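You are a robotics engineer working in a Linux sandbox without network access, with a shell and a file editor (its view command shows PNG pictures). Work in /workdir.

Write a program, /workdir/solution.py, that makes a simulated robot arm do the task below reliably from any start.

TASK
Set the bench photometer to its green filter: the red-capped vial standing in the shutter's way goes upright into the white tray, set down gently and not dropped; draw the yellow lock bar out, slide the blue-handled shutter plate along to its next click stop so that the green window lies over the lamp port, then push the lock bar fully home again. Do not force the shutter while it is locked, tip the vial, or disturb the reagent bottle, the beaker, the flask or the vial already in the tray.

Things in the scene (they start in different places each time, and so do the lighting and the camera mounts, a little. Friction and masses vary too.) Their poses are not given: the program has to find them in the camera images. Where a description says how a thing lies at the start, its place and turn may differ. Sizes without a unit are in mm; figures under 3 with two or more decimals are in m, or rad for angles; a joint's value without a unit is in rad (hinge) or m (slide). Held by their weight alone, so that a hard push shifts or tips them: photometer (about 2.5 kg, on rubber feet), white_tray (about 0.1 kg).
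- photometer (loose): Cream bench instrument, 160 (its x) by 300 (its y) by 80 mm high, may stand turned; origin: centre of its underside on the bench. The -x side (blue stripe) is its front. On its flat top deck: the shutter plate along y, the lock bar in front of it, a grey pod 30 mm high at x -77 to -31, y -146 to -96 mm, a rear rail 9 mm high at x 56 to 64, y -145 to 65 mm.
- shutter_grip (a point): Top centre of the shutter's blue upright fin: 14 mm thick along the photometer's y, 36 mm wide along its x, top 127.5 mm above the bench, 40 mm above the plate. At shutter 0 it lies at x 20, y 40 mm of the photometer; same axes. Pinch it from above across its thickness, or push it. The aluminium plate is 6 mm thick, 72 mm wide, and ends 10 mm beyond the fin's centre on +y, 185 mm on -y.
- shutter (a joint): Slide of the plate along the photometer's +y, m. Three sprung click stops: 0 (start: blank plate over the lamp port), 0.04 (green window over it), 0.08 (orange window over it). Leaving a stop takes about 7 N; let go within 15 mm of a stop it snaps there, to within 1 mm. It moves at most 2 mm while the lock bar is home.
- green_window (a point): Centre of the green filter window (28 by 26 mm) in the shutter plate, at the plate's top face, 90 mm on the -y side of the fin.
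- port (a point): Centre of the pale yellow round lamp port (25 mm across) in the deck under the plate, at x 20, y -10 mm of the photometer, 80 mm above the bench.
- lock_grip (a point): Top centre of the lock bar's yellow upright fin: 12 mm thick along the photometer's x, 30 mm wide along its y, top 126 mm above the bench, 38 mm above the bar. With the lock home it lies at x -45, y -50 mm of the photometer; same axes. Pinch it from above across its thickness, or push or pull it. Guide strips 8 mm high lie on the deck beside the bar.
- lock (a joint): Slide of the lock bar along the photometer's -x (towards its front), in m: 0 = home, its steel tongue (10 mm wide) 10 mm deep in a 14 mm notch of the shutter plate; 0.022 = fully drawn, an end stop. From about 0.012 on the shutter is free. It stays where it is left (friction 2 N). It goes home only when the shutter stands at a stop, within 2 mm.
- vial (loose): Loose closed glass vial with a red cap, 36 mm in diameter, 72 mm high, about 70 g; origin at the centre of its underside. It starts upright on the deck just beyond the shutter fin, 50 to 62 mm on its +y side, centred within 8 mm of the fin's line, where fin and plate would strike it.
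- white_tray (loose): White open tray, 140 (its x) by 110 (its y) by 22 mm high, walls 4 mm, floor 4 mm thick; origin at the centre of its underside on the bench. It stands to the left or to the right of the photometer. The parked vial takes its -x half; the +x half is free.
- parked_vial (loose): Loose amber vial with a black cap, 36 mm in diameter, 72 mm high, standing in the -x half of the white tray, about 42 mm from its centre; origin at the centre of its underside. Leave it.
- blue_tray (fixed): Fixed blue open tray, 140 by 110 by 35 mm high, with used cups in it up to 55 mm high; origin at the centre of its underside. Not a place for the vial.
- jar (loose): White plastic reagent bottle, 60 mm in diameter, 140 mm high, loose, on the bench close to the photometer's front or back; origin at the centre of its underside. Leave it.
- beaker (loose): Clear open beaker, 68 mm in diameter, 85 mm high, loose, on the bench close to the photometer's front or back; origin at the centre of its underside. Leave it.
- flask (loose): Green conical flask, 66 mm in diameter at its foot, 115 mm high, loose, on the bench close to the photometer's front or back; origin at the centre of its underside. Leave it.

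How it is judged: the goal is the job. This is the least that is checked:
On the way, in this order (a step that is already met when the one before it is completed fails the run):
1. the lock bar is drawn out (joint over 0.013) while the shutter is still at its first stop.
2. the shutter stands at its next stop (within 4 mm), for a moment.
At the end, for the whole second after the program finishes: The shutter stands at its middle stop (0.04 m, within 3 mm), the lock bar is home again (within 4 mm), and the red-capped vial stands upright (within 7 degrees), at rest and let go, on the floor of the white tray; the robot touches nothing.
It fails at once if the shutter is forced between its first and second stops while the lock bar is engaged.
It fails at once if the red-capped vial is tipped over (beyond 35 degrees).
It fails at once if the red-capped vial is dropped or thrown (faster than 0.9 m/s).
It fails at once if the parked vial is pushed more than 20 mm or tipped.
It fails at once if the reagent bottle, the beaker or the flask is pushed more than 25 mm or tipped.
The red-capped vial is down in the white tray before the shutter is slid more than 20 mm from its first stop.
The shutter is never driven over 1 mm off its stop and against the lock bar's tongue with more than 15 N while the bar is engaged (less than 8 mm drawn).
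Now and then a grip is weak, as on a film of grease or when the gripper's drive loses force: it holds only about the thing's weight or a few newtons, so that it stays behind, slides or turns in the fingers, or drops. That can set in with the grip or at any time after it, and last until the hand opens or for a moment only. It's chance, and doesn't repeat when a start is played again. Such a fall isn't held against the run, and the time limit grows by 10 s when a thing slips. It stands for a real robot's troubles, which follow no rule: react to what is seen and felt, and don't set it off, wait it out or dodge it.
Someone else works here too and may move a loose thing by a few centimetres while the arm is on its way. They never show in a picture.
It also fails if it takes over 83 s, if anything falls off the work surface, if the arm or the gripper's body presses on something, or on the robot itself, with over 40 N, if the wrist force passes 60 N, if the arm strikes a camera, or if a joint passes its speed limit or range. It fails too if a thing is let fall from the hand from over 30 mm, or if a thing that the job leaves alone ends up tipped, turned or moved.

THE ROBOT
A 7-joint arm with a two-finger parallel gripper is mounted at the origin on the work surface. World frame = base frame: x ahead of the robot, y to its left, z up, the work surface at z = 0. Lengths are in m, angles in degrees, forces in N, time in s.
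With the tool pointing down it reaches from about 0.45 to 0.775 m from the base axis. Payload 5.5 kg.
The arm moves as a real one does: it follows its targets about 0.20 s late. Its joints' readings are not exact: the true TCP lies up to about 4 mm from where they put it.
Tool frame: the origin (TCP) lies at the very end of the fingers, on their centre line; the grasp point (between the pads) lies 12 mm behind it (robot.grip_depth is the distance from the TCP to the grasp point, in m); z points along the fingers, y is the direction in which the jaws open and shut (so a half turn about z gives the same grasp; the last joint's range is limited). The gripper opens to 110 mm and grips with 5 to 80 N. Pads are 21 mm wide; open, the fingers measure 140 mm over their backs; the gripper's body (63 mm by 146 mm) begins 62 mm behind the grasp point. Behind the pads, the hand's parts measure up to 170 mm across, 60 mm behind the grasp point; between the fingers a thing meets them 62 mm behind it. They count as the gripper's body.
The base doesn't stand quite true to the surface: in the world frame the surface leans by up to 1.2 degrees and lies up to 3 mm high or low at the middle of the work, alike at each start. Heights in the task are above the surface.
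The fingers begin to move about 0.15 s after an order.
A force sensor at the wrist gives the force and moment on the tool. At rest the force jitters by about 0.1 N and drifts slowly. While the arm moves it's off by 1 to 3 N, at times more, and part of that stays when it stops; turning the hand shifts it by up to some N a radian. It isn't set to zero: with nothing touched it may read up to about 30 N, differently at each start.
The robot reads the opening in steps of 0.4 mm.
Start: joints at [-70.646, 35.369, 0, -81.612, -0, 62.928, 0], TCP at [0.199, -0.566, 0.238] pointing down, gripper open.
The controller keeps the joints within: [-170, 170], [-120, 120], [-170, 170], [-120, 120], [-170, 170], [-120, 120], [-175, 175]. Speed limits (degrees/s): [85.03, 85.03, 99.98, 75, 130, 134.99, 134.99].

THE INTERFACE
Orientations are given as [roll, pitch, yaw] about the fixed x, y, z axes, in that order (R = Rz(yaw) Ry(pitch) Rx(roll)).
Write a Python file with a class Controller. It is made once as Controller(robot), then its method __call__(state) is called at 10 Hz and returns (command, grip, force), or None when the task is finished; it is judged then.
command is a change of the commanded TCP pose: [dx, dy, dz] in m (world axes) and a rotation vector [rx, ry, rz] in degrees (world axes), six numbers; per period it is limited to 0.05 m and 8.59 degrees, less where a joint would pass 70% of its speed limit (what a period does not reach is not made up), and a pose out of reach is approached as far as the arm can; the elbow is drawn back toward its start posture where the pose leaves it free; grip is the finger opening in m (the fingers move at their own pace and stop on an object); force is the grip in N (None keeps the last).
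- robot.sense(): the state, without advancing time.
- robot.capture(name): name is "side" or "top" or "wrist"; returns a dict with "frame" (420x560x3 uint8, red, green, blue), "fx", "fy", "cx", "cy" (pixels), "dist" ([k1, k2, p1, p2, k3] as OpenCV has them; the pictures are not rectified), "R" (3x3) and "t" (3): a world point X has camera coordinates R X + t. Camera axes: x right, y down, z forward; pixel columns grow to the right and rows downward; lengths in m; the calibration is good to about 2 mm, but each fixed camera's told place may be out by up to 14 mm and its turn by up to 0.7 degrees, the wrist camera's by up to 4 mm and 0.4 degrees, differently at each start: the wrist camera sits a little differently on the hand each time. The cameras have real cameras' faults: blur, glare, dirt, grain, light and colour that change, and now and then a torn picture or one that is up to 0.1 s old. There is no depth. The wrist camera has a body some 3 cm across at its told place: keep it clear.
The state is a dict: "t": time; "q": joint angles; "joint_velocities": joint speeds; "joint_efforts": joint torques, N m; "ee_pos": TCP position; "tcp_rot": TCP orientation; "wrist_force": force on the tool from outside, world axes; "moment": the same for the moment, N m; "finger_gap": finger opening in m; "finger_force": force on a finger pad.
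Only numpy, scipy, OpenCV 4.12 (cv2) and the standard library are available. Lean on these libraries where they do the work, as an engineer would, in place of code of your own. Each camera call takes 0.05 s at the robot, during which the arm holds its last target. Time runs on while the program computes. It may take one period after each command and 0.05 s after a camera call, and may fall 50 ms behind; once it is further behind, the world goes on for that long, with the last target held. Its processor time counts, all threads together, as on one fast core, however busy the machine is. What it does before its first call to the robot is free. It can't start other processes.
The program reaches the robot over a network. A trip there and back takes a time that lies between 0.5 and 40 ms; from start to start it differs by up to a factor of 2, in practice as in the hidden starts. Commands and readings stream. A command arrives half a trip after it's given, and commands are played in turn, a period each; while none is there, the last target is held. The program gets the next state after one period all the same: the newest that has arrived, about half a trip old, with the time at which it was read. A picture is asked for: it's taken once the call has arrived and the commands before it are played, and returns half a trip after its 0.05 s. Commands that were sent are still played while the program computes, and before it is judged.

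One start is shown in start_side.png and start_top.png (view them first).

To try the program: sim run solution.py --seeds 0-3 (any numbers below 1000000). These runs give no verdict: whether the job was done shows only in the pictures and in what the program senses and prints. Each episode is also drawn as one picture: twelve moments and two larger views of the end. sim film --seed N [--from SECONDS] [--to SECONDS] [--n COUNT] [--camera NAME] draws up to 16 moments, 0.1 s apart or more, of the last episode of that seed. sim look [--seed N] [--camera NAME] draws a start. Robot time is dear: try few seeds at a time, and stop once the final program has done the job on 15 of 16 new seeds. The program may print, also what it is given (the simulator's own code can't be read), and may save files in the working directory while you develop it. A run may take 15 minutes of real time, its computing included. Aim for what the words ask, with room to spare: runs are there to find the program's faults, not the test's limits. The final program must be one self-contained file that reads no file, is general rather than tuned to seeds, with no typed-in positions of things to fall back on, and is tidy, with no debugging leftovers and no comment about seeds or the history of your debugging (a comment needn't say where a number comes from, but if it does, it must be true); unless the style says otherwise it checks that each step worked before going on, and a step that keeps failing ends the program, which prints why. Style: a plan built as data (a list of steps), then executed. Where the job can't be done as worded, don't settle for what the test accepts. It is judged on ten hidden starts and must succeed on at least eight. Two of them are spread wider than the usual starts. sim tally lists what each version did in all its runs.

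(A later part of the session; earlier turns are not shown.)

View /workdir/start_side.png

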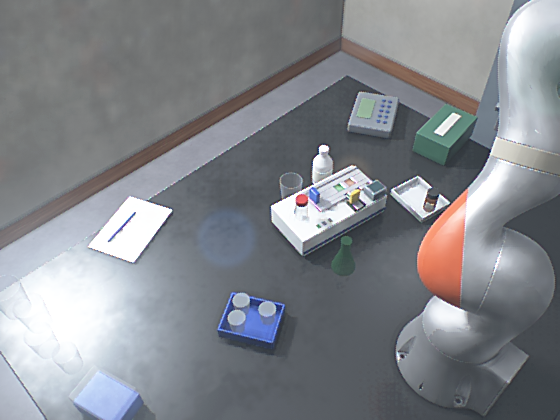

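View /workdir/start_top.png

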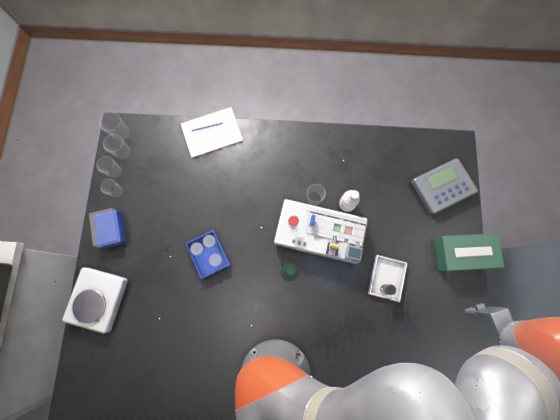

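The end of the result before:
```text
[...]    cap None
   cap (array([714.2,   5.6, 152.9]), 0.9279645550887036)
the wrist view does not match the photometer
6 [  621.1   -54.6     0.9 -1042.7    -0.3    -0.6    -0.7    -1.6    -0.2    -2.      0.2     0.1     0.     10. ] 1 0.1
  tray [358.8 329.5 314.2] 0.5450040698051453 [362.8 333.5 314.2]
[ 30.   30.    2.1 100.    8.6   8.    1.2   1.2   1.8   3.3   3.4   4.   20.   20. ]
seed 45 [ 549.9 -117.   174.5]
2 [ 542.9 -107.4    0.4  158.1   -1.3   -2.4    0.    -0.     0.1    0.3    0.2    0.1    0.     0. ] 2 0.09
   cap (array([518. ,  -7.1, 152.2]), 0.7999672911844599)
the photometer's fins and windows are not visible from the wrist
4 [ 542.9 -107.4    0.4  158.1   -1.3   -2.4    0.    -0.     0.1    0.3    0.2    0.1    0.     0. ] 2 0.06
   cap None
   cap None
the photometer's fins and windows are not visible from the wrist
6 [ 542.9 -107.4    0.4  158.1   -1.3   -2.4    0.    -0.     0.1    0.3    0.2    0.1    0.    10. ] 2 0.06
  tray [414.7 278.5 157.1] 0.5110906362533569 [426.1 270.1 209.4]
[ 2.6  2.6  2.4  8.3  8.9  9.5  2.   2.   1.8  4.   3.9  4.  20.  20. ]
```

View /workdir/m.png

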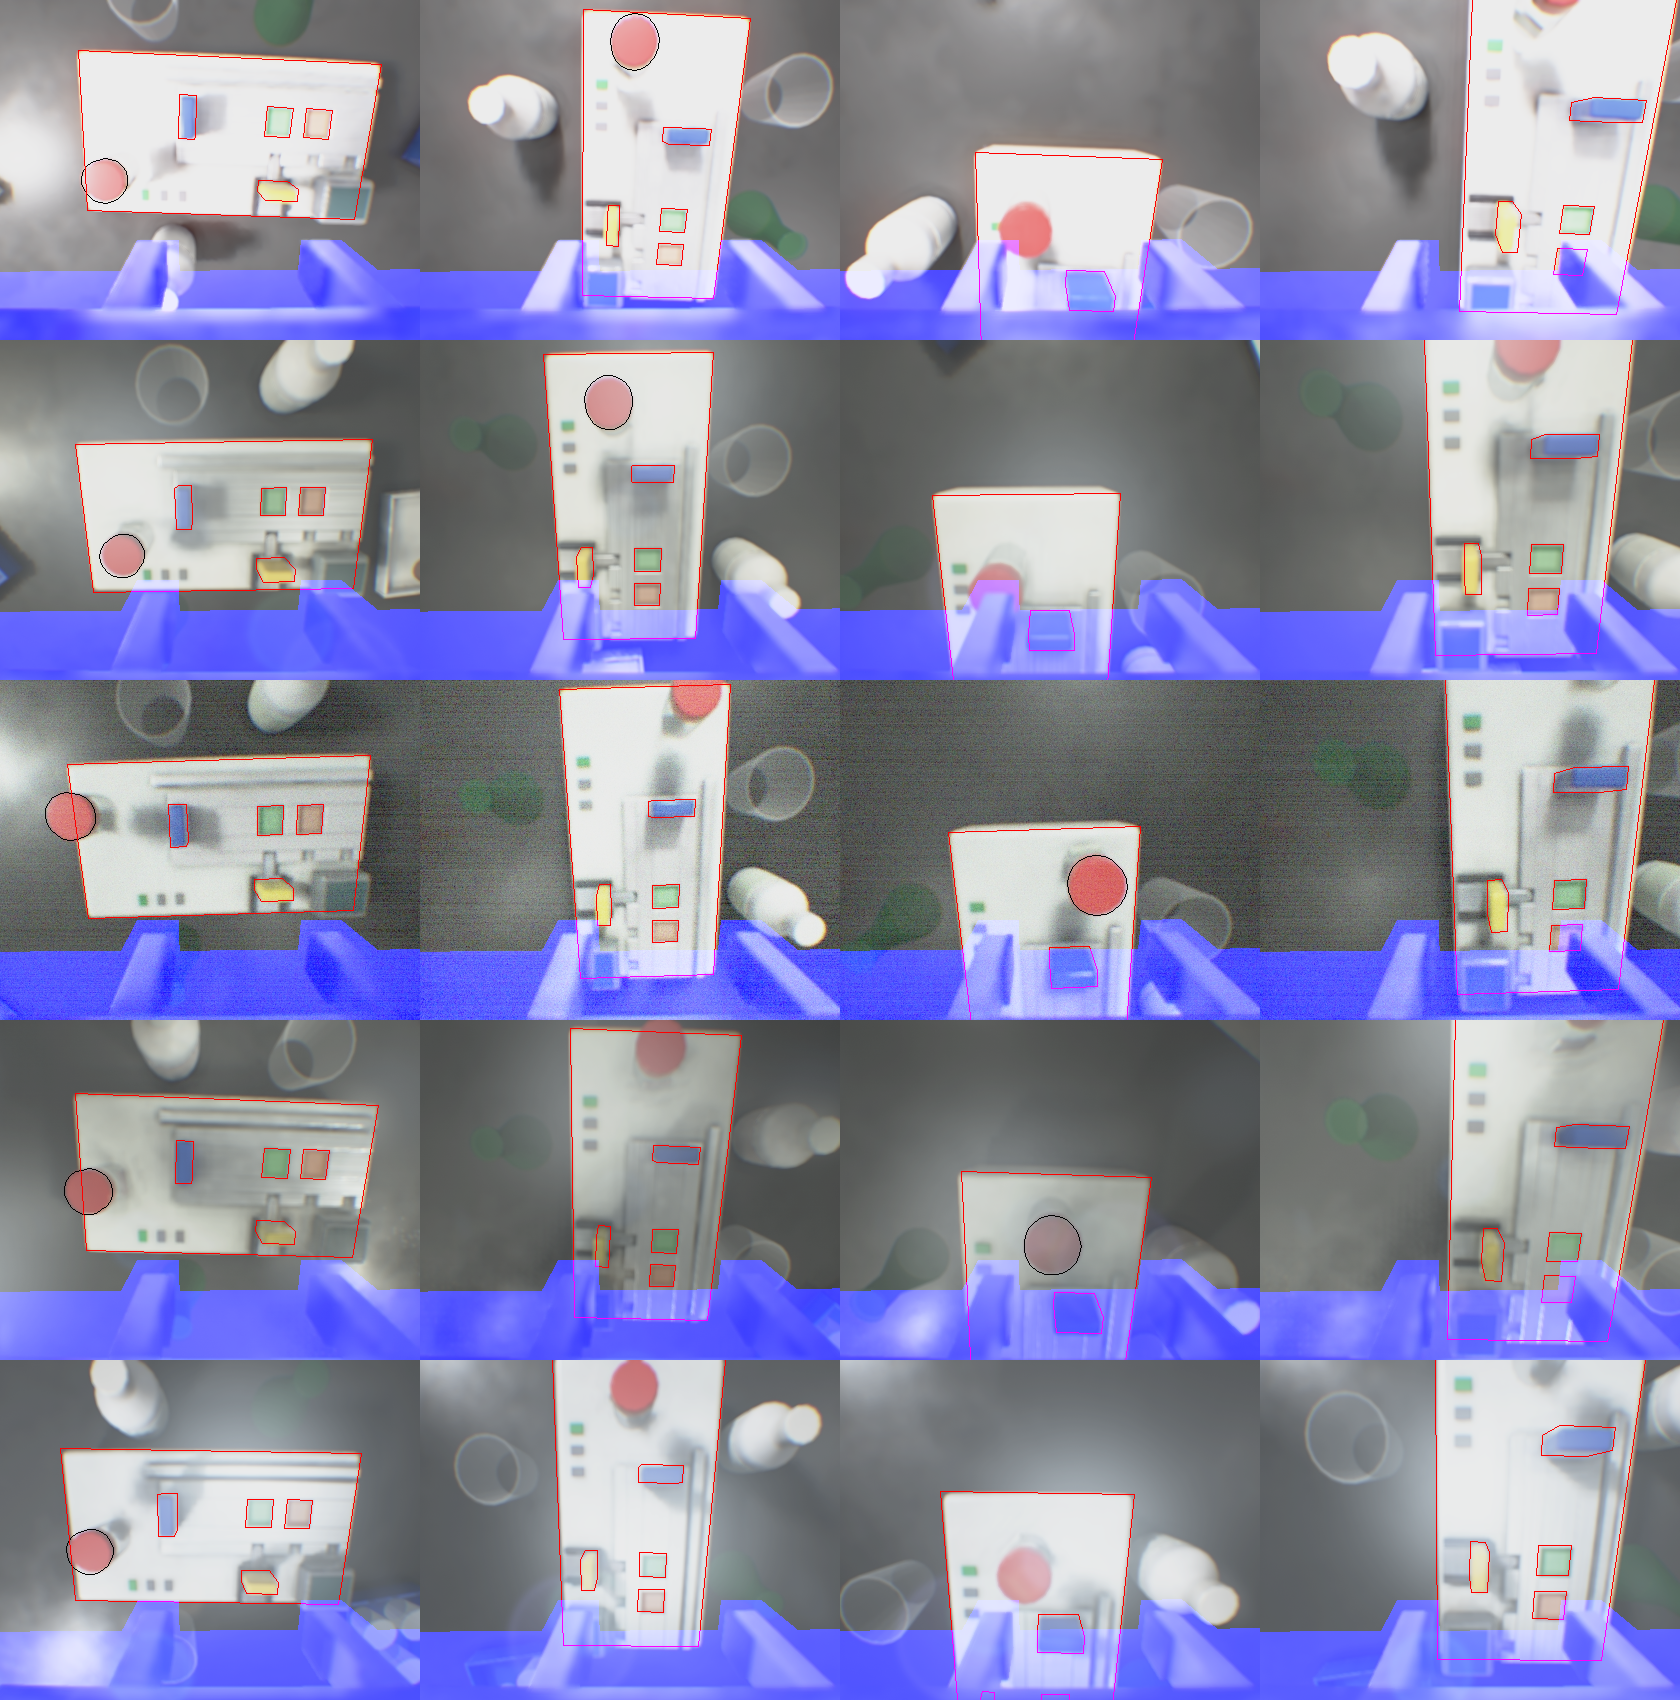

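```bash
cd /workdir; cat > part2.py <<'E'


# ---------------------------------------------------------------- the arm

PERIOD = 0.1
WIDE_OPEN = 0.110
REACH = (0.40, 0.775)


def hand_rotation(heading):
    """Fingers down, the camera's side of the hand facing `heading`, the jaws moving across it."""
    return Rotation.from_euler("xyz", [np.pi, 0, np.pi + heading])


def ease(count):
    u = np.arange(1, count + 1) / count
    return u * u * (3 - 2 * u)


class Arm:
    """Motions, as generators that yield one command per period."""

    def __init__(self, robot):
        self.robot = robot
        self.state = robot.sense()
        self.target, self.rotation = self.position, self.orientation
        self.heading = wrap(np.radians(self.state["tcp_rot"][2]) - np.pi)
        self.opening, self.squeeze = WIDE_OPEN, 20.0
        self.force_zero = np.zeros(3)

    @property
    def position(self):
        return np.array(self.state["ee_pos"], float)

    @property
    def orientation(self):
        return Rotation.from_euler("xyz", self.state["tcp_rot"], degrees=True)

    @property
    def force(self):
        return np.array(self.state["wrist_force"], float) - self.force_zero

    @property
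    def gap(self):
        return self.state["finger_gap"]

    def zero_force(self):
        self.force_zero = np.array(self.state["wrist_force"], float)

    def command(self, target, rotation=None):
        rotation = self.rotation if rotation is None else rotation
        change = np.r_[target - self.target, (rotation * self.rotation.inv()).as_rotvec(degrees=True)]
        self.target, self.rotation = np.array(target, float), rotation
        return change, self.opening, self.squeeze

    def wait(self, seconds):
        for _ in range(round(seconds / PERIOD)):
            yield self.command(self.target)

    def swing(self, goal, heading=None):
        """Free move along an arc about the base, slow enough for the joints."""
        heading = self.heading if heading is None else heading
        start, end = (np.array([np.hypot(*p[:2]), np.arctan2(p[1], p[0]), p[2], h])
                      for p, h in ((self.target, self.heading), (goal, heading)))
        radial, around, up, turn = end - start
        seconds = max(0.4, abs(around) / 0.5, abs(turn - around) / 0.9, 0.2 + np.hypot(radial, up) / 0.16)
        for u in ease(int(np.ceil(seconds / PERIOD))):
            radius, azimuth, z, self.heading = start + u * (end - start)
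            yield self.command(radius * direction(azimuth) + (0, 0, z), hand_rotation(self.heading))

    def settle(self):
        """Wait until the arm stands at its target; make up what the controller did not reach."""
        for _ in range(2):
            for _ in range(9):
                yield from self.wait(PERIOD)
                turn = (self.orientation * self.rotation.inv()).magnitude()
                if np.linalg.norm(self.position - self.target) < 8e-4 and turn < 0.006:
                    return
            goal, heading = self.target, self.heading
            self.target, self.rotation = self.position, self.orientation
            self.heading += wrap(np.radians(self.state["tcp_rot"][2]) - np.pi - heading)
            if np.linalg.norm(goal - self.target) < 0.002 and turn < 0.02:
                return
            yield from self.swing(goal, heading)
        raise StepFailed("the arm does not reach its target")

    def line(self, goal, speed, limit=np.inf, smooth=True):
        """Straight move. Stops and returns True if it is resisted with more than `limit` N."""
        start = self.target
        length = np.linalg.norm(goal - start)
        count = max(2, int(np.ceil(length / speed / PERIOD)))
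        for u in ease(count) if smooth else np.arange(1, count + 1) / count:
            yield self.command(start + u * (goal - start))
            if -self.force @ (goal - start) > limit * max(length, 1e-9):
                yield self.command(self.position)
                return True
        return False

    def rise(self, z):
        if self.target[2] < z:
            yield from self.line(np.r_[self.target[:2], z], 0.12)

    def lower(self, z):
        """Guarded move down through what should be free space."""
        self.zero_force()
        if (yield from self.line(np.r_[self.target[:2], z], 0.06, limit=10)):
            raise StepFailed("the hand met something on its way down")

    def feel(self, goal, speed, limit):
        """Creep towards goal until a steady force resists; returns whether one did."""
        ahead = (goal - self.target) / np.linalg.norm(goal - self.target)
        while (goal - self.target) @ ahead > 1e-4:
            stopped = yield from self.line(goal, speed, limit, smooth=False)
            yield from self.wait(0.2 if stopped else 0.3)
            if -self.force @ ahead > limit / 2:
                return True
        return False

    def set_fingers(self, opening, squeeze=None):
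        """Order the fingers and wait until they have stopped."""
        self.opening = opening
        self.squeeze = self.squeeze if squeeze is None else squeeze
        yield from self.wait(0.3)
        for _ in range(20):
            before = self.gap
            yield from self.wait(PERIOD)
            if abs(self.gap - before) < 5e-4:
                return

    def look(self, camera="wrist", count=3):
        view = View([self.robot.capture(camera) for _ in range(count)])
        if camera == "wrist":
            for part in self.hand_parts():
                view.hide(self.orientation.apply(part) + self.position)
        return view

    def hand_parts(self):
        """Convex pieces that cover the hand, in the tool frame."""
        yield box((0, 0, -0.084), (0.063, 0.170, 0.020))
        for side in (-1, 1):
            y = side * (self.gap + FINGER_THICKNESS) / 2
            yield np.vstack([box((0, y, 0), (PAD_WIDTH + 0.006, FINGER_THICKNESS + 0.006, 0.004)),
                             box((0, y + side * 0.003, -0.074), (PAD_WIDTH + 0.006, FINGER_THICKNESS + 0.012, 0))])

    def nearest_heading(self, heading, place):
        """Of the two headings that give the same grasp, the nearer one that the last joint allows."""
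        azimuth = np.arctan2(place[1], place[0])
        options = [azimuth + wrap(heading + flip - azimuth) for flip in (0, np.pi)]
        return min((h for h in options if abs(h - azimuth) < np.radians(150)), key=lambda h: abs(h - self.heading))


# ---------------------------------------------------------------- the job

LOOK_HEIGHT = 0.250        # of the TCP, for views of the whole photometer
CLEAR_HEIGHT = 0.175       # the fingertips pass over everything on the bench
CARRY_HEIGHT = 0.210       # so does a vial that hangs from them
VIAL_GRIP_HEIGHT = 0.050   # of the grasp point above the vial's underside
VIAL_OPENING, VIAL_SQUEEZE = 0.062, 25.0
FIN_OPENING, FIN_SQUEEZE, FIN_DEPTH = 0.042, 15.0, 0.022


class Job:
    """What is known about the scene, and the actions and checks that the plan is made of."""

    def __init__(self, robot):
        self.arm = Arm(robot)
        self.vial_hang = VIAL_GRIP_HEIGHT - robot.grip_depth    # from the TCP down to the vial's underside
        self.photometer = None
        self.tray = None           # x, y, yaw
        self.top_offset = None
        self.vial = None           # top centre of the cap
        self.cap_in_hand = None

    # -- looking

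    def go_and_look(self, place, heading):
        """Take a wrist view from `place`, or from as near to it as the arm reaches."""
        arm = self.arm
        radius = np.hypot(*place[:2])
        place = np.r_[place[:2] * np.clip(radius, *REACH) / radius, place[2]]
        yield from arm.rise(min(CLEAR_HEIGHT, place[2]))
        if np.linalg.norm(place - arm.target) > 0.002 or abs(heading - arm.heading) > 0.02:
            yield from arm.swing(place, heading)
        yield from arm.settle()
        view = arm.look()
        view.correct(self.photometer.mount)
        return view

    def measure(self, slider):
        """View the photometer with the jaws set for a slider's fin; returns the view and the sliders seen."""
        meter = self.photometer
        heading = meter.yaw
        if slider is LOCK:
            heading += np.pi / 2 if meter.yaw < np.radians(55) else -np.pi / 2
        place = meter.world([-0.035, 0, LOOK_HEIGHT]) - (0.015 if slider is LOCK else 0) * direction(heading)
        self.arm.opening = WIDE_OPEN
        view = yield from self.go_and_look(place, heading)
        return view, meter.update(view)

    def find_things(self):
        view = self.arm.look("top")
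        middle = np.array([np.mean(REACH), 0])
        pose, score = find_outline(view, DECK_SIZE, DECK_HEIGHT, middle, 0.30, np.radians(np.arange(-90, 90, 4)), 0.005)

        def beside(points):
            clear = distance_to_rectangle((points - pose[:2]) @ rot2(pose[2]), (0, 0), DECK_SIZE) > 0.03
            return clear & (np.abs(np.linalg.norm(points, axis=-1) - middle[0]) < 0.25)

        self.tray, tray_score = find_outline(view, TRAY_SIZE, TRAY_HEIGHT, middle, 0.58,
                                             np.radians(np.arange(-90, 90, 6)), 0.005, beside)
        self.photometer = Photometer(pose)
        yield from self.arm.wait(PERIOD)
        if min(score, tray_score) < 0.2:
            raise StepFailed("the top camera does not show the photometer and the white tray")

    def survey(self):
        """Measure the photometer and the vial from two sides."""
        meter = self.photometer
        rough = meter.state[:2].copy()
        first, _ = yield from self.measure(SHUTTER)
        second, _ = yield from self.measure(LOCK)
        if self.top_offset is None:
            self.top_offset = meter.state[:2] - rough
            self.tray[:2] += self.top_offset
        for view in (first, second):
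            view.correct(meter.mount)
            found = find_cap(view, meter.world([0, 0.09, DECK_HEIGHT + VIAL_HEIGHT]), 0.09)
            self.vial = found[0] if found else self.vial
        if self.vial is None:
            raise StepFailed("the red cap is not visible")

    # -- the vial

    def vial_heading(self):
        """Heading at which the open fingers keep clear of the blue fin and of what stands beside the deck."""
        meter = self.photometer
        finger = rectangle((PAD_WIDTH, FINGER_THICKNESS), 0)[:, :2] + (0, (VIAL_OPENING + FINGER_THICKNESS) / 2)
        corners = np.vstack([finger, -finger])

        def merit(heading):
            points = meter.local(self.vial[:2] + corners @ rot2(heading).T)
            room = min(distance_to_rectangle(points, SHUTTER.top[:2], (0.036, SHUTTER.thickness)).min(),
                       0.105 - np.abs(points[:, 0]).max(), 0.020)
            return room - 0.002 * abs(heading - self.arm.heading)

        return max((self.arm.nearest_heading(meter.yaw + a, self.vial) for a in np.radians(np.arange(0, 180, 15))),
                   key=merit)

    def pick_vial(self):
        arm = self.arm
        arm.opening = VIAL_OPENING
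        for _ in range(3):
            heading = self.vial_heading()
            view = yield from self.go_and_look(self.vial - 0.045 * direction(heading) + (0, 0, 0.045), heading)
            found = find_cap(view, self.vial, 0.06)
            if found is None:
                raise StepFailed("the red cap is not where it was")
            moved, self.vial = np.linalg.norm(found[0] - self.vial), found[0]
            if moved < 0.012:
                break
        yield from arm.swing(self.vial + (0, 0, 0.020))
        yield from arm.wait(0.2)
        yield from arm.lower(self.vial[2] - VIAL_HEIGHT + self.vial_hang)
        yield from arm.settle()
        yield from arm.set_fingers(0, VIAL_SQUEEZE)
        self.cap_in_hand = self.cap_level()
        yield from arm.line(arm.target + (0, 0, 0.015), 0.04)
        yield from arm.settle()
        print("lift", arm.gap, self.cap_in_hand, self.cap_level())
        yield from arm.rise(CARRY_HEIGHT)

    def cap_level(self, view=None):
        """Height above the TCP of the lower edge of the red cap between the fingers, or None."""
        arm = self.arm
        view = view or arm.look(count=1)
        ahead = direction(arm.heading)
        heights = np.arange(-0.030, 0.045, 0.0005)
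        points = arm.position + VIAL_RADIUS * ahead + np.outer(heights, (0, 0, 1))
        pixels = view.project(points).astype(np.float32)[None]
        red = cv2.remap(view.colour("red"), pixels, None, cv2.INTER_LINEAR)[0]
        if red.max() - red.min() < 15:
            return None
        return heights[np.argmax(red > (red.max() + red.min()) / 2)]

    def look_at_tray(self):
        heading = self.tray[2]
        place = np.r_[self.tray[:2], CARRY_HEIGHT + 0.01] - 0.055 * direction(heading)
        view = yield from self.go_and_look(place, heading)
        return view

    def place_vial(self):
        arm, meter = self.arm, self.photometer
        view = yield from self.look_at_tray()
        print("carry", arm.gap, self.cap_level(view))
        view.hide(cylinder(VIAL_RADIUS + 0.004, -self.vial_hang - 0.004, 0.035) + arm.position)
        pose, score = find_outline(view, TRAY_SIZE, meter.bench + TRAY_HEIGHT, self.tray[:2], 0.08,
                                   self.tray[2] + np.radians(np.arange(-30, 31, 3)), 0.003)
        print("tray", self.tray, pose, score)
        if score > 0.2:
            self.tray = pose
        spot = self.tray[:2] + rot2(self.tray[2]) @ (0.030, 0)
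        floor = meter.bench + TRAY_WALL + self.vial_hang
        yield from arm.swing(np.r_[spot, floor + 0.095], self.tray[2])
        yield from arm.wait(0.2)
        yield from arm.lower(floor + 0.014)
        yield from arm.settle()
        arm.zero_force()
        touched = yield from arm.feel(np.r_[spot, floor - 0.012], 0.012, 3.0)
        print("touch", touched, arm.position[2] - floor, arm.force)
        self.vial = arm.position + (0, 0, VIAL_HEIGHT - self.vial_hang)
        yield from arm.set_fingers(VIAL_OPENING)
        yield from arm.rise(self.vial[2] + 0.03)

    def vial_in_tray(self):
        view = yield from self.look_at_tray()
        found = find_cap(view, self.vial, 0.08)
        print("placed", found, self.vial)
        if found is None or np.linalg.norm(found[0] - self.vial) > 0.012:
            raise StepFailed("the vial does not stand where it was put")

    # -- the sliders

    def slide(self, slider, goal, seat=False):
        """Pinch a slider's fin and take it to a joint value; with `seat`, up against its end stop."""
        arm, meter = self.arm, self.photometer
        yield from self.measure(slider)
        value = meter.value(slider)
        top = meter.world(slider.top + value * slider.axis)
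        axis = meter.world(slider.axis) - meter.world(np.zeros(3))
        across = np.arctan2(axis[1], axis[0]) + np.pi / 2
        arm.opening = FIN_OPENING
        yield from arm.swing(top + (0, 0, 0.022), arm.nearest_heading(across, top))
        yield from arm.wait(0.2)
        yield from arm.lower(top[2] - FIN_DEPTH)
        yield from arm.settle()
        arm.zero_force()
        meter.expect(slider, goal)
        yield from arm.set_fingers(0, FIN_SQUEEZE)
        print("pinch", arm.gap, arm.force, axis)
        if abs(arm.gap - slider.thickness) > 0.004:
            raise StepFailed(f"the fingers did not close on the {slider.name}'s fin")
        ahead = np.sign(goal - value) * axis
        end = arm.target + (goal - value) * axis
        if seat:
            if not (yield from arm.line(end - 0.005 * ahead, 0.02, limit=9)):
                yield from arm.feel(end + 0.004 * ahead, 0.006, 6.0)
        else:
            yield from arm.line(end, 0.02, limit=14)
            yield from arm.wait(0.3)
        print("end", (arm.position - end) @ ahead, arm.force)
        yield from arm.set_fingers(FIN_OPENING)

    def slider_within(self, slider, low, high):
        _, seen = yield from self.measure(slider)
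        print(slider.name, self.photometer.state * 1e3)
        if slider not in seen:
            raise StepFailed(f"the {slider.name} is not visible")
        value = self.photometer.value(slider)
        if not low <= value <= high:
            raise StepFailed(f"the {slider.name} stands at {value * 1e3:.1f} mm")


# ---------------------------------------------------------------- the plan

@dataclass
class Step:
    name: str
    action: Callable
    check: Callable = None
    tries: int = 3


PLAN = [
    Step("find the photometer and the white tray", Job.find_things),
    Step("measure the photometer and the vial", Job.survey),
    Step("pick", Job.pick_vial, tries=1),
    Step("place", Job.place_vial, Job.vial_in_tray, tries=1),
    Step("draw the lock bar", lambda job: job.slide(LOCK, 0.019), lambda job: job.slider_within(LOCK, 0.0155, 0.027)),
    Step("slide the shutter to green", lambda job: job.slide(SHUTTER, 0.040), lambda job: job.slider_within(SHUTTER, 0.035, 0.045)),
    Step("push the lock bar home", lambda job: job.slide(LOCK, 0, seat=True), lambda job: job.slider_within(LOCK, -0.005, 0.0025)),
]


class Controller:
    def __init__(self, robot):
        self.job = Job(robot)
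        self.commands = self.execute(PLAN)

    def __call__(self, state):
        self.job.arm.state = state
        return next(self.commands, None)

    def execute(self, plan):
        for step in plan:
            for attempt in range(1, step.tries + 1):
                try:
                    yield from step.action(self.job)
                    if step.check:
                        yield from step.check(self.job)
                    break
                except StepFailed as reason:
                    print(f"{step.name}, try {attempt}: {reason}")
            else:
                print(f"stopped: could not {step.name}")
                return
            print(f"{self.job.arm.state['t']:5.1f} s  done: {step.name}")
E
cat > devtail.py <<'E'


import pickle as _p, time as _t
np.set_printoptions(precision=4, suppress=True, linewidth=200)
class _Rec:
    def __init__(s, r): s.r=r; s.grip_depth=r.grip_depth; s.shots=[]
    def sense(s): return s.r.sense()
    def capture(s, n):
        c=s.r.capture(n); s.shots.append((n,c,s.last)); return c
_C=Controller
class Controller(_C):
    def __init__(s, robot):
        s.rec=_Rec(robot); s.log=[]; super().__init__(s.rec)
    def __call__(s, st):
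        s.rec.last=st; out=None
        try:
            out=super().__call__(st); a=s.job.arm
            s.log.append((st,a.target.copy(),a.opening,a.force_zero.copy()))
            return out
        finally:
            if out is None or st['t']>81.5 and not hasattr(s,'saved'):
                s.saved=1; _p.dump((s.log,s.rec.shots),open('data/last.pkl','wb'))
E
cat > go.sh <<'E'
#!/bin/bash
cd /workdir; cat part1.py part2.py > solution.py; cat solution.py devtail.py > dev.py
for s in "$@"; do rm -f data/last.pkl; sim run dev.py --seeds $s; [ -f data/last.pkl ] && mv data/last.pkl data/run_$s.pkl; done
E
cat > tr.py <<'E'
import pickle,sys,numpy as np
np.set_printoptions(precision=1,suppress=True,linewidth=200,floatmode='fixed')
log,_=pickle.load(open(f'data/run_{sys.argv[1]}.pkl','rb'))
for st,tg,op,z in log:
    if float(sys.argv[2])<=st['t']<=float(sys.argv[3]): print(f"{st['t']:.2f}",st['ee_pos']*1e3,(tg-st['ee_pos'])*1e3,st['wrist_force']-z,f"{op*1e3:.0f} {st['finger_gap']*1e3:.1f} {st['finger_force']:.1f}")
E
chmod +x go.sh; ./go.sh 2
```

```text
seed 2: ran (52.14 s, 0.12 s of it while the program computed)
  peaks (forces smoothed over 0.04 s; joint_speed as a share of its limit): {'wrist_N': 33.46, 'joint_speed': 0.51}
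  printed:
      0.4 s  done: find the photometer and the white tray
      5.8 s  done: measure the photometer and the vial
    lift 0.03549 0.027500000000000052 0.027500000000000052
     11.3 s  done: pick
    carry 0.03549 0.022500000000000048
    tray [ 0.4733 -0.2741 -0.1047] [ 0.4735 -0.2711 -0.0524] 0.5625366568565369
    touch True -0.0013880539701615208 [ 0.5621 -0.9875  5.5462]
    placed (array([ 0.5031, -0.2746,  0.0744]), 0.8549605958884792) [ 0.5036 -0.2729  0.0744]
     21.1 s  done: place
    pinch 0.01209 [-6.5103  1.2589  7.7551] [-0.9869  0.1611 -0.0003]
    end -0.0003189545858022806 [ 1.9796 -0.6639 -6.6557]
    lock bar [ 561.5042   -5.4854   -0.3302 -163.1585    0.3018    0.4731   -0.7533   -2.1621   -0.7008   -2.6031    0.2218    0.2125    0.0606   18.8787]
     30.6 s  done: draw the lock bar
    pinch 0.01404 [1.1118 2.6613 0.4123] [ 0.1668  0.986  -0.0018]
    end 0.00012561887394682957 [-4.1367  3.0373  6.385 ]
    shutter [ 561.3485   -5.8905   -0.3706 -171.7127   -2.3047    0.593    -0.8416   -2.1043   -0.694    -2.4638    0.445     0.2963   40.0132   19.5385]
     40.8 s  done: slide the shutter to green
    pinch 0.01209 [ 0.006  -0.1283  0.5372] [-0.9852  0.1716  0.0011]
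    end 3.632865926085493e-05 [-6.5979  2.5637 11.0728]
    lock bar [ 561.3744   -5.771    -0.2009 -173.1876   -1.4144    1.9293   -0.9625   -2.107    -0.651    -2.3841    0.2591    0.2199   40.2748    0.4952]
     50.5 s  done: push the lock bar home
seed 2 drawn, picture: /workdir/pics/film_7_2.png
1 run
```

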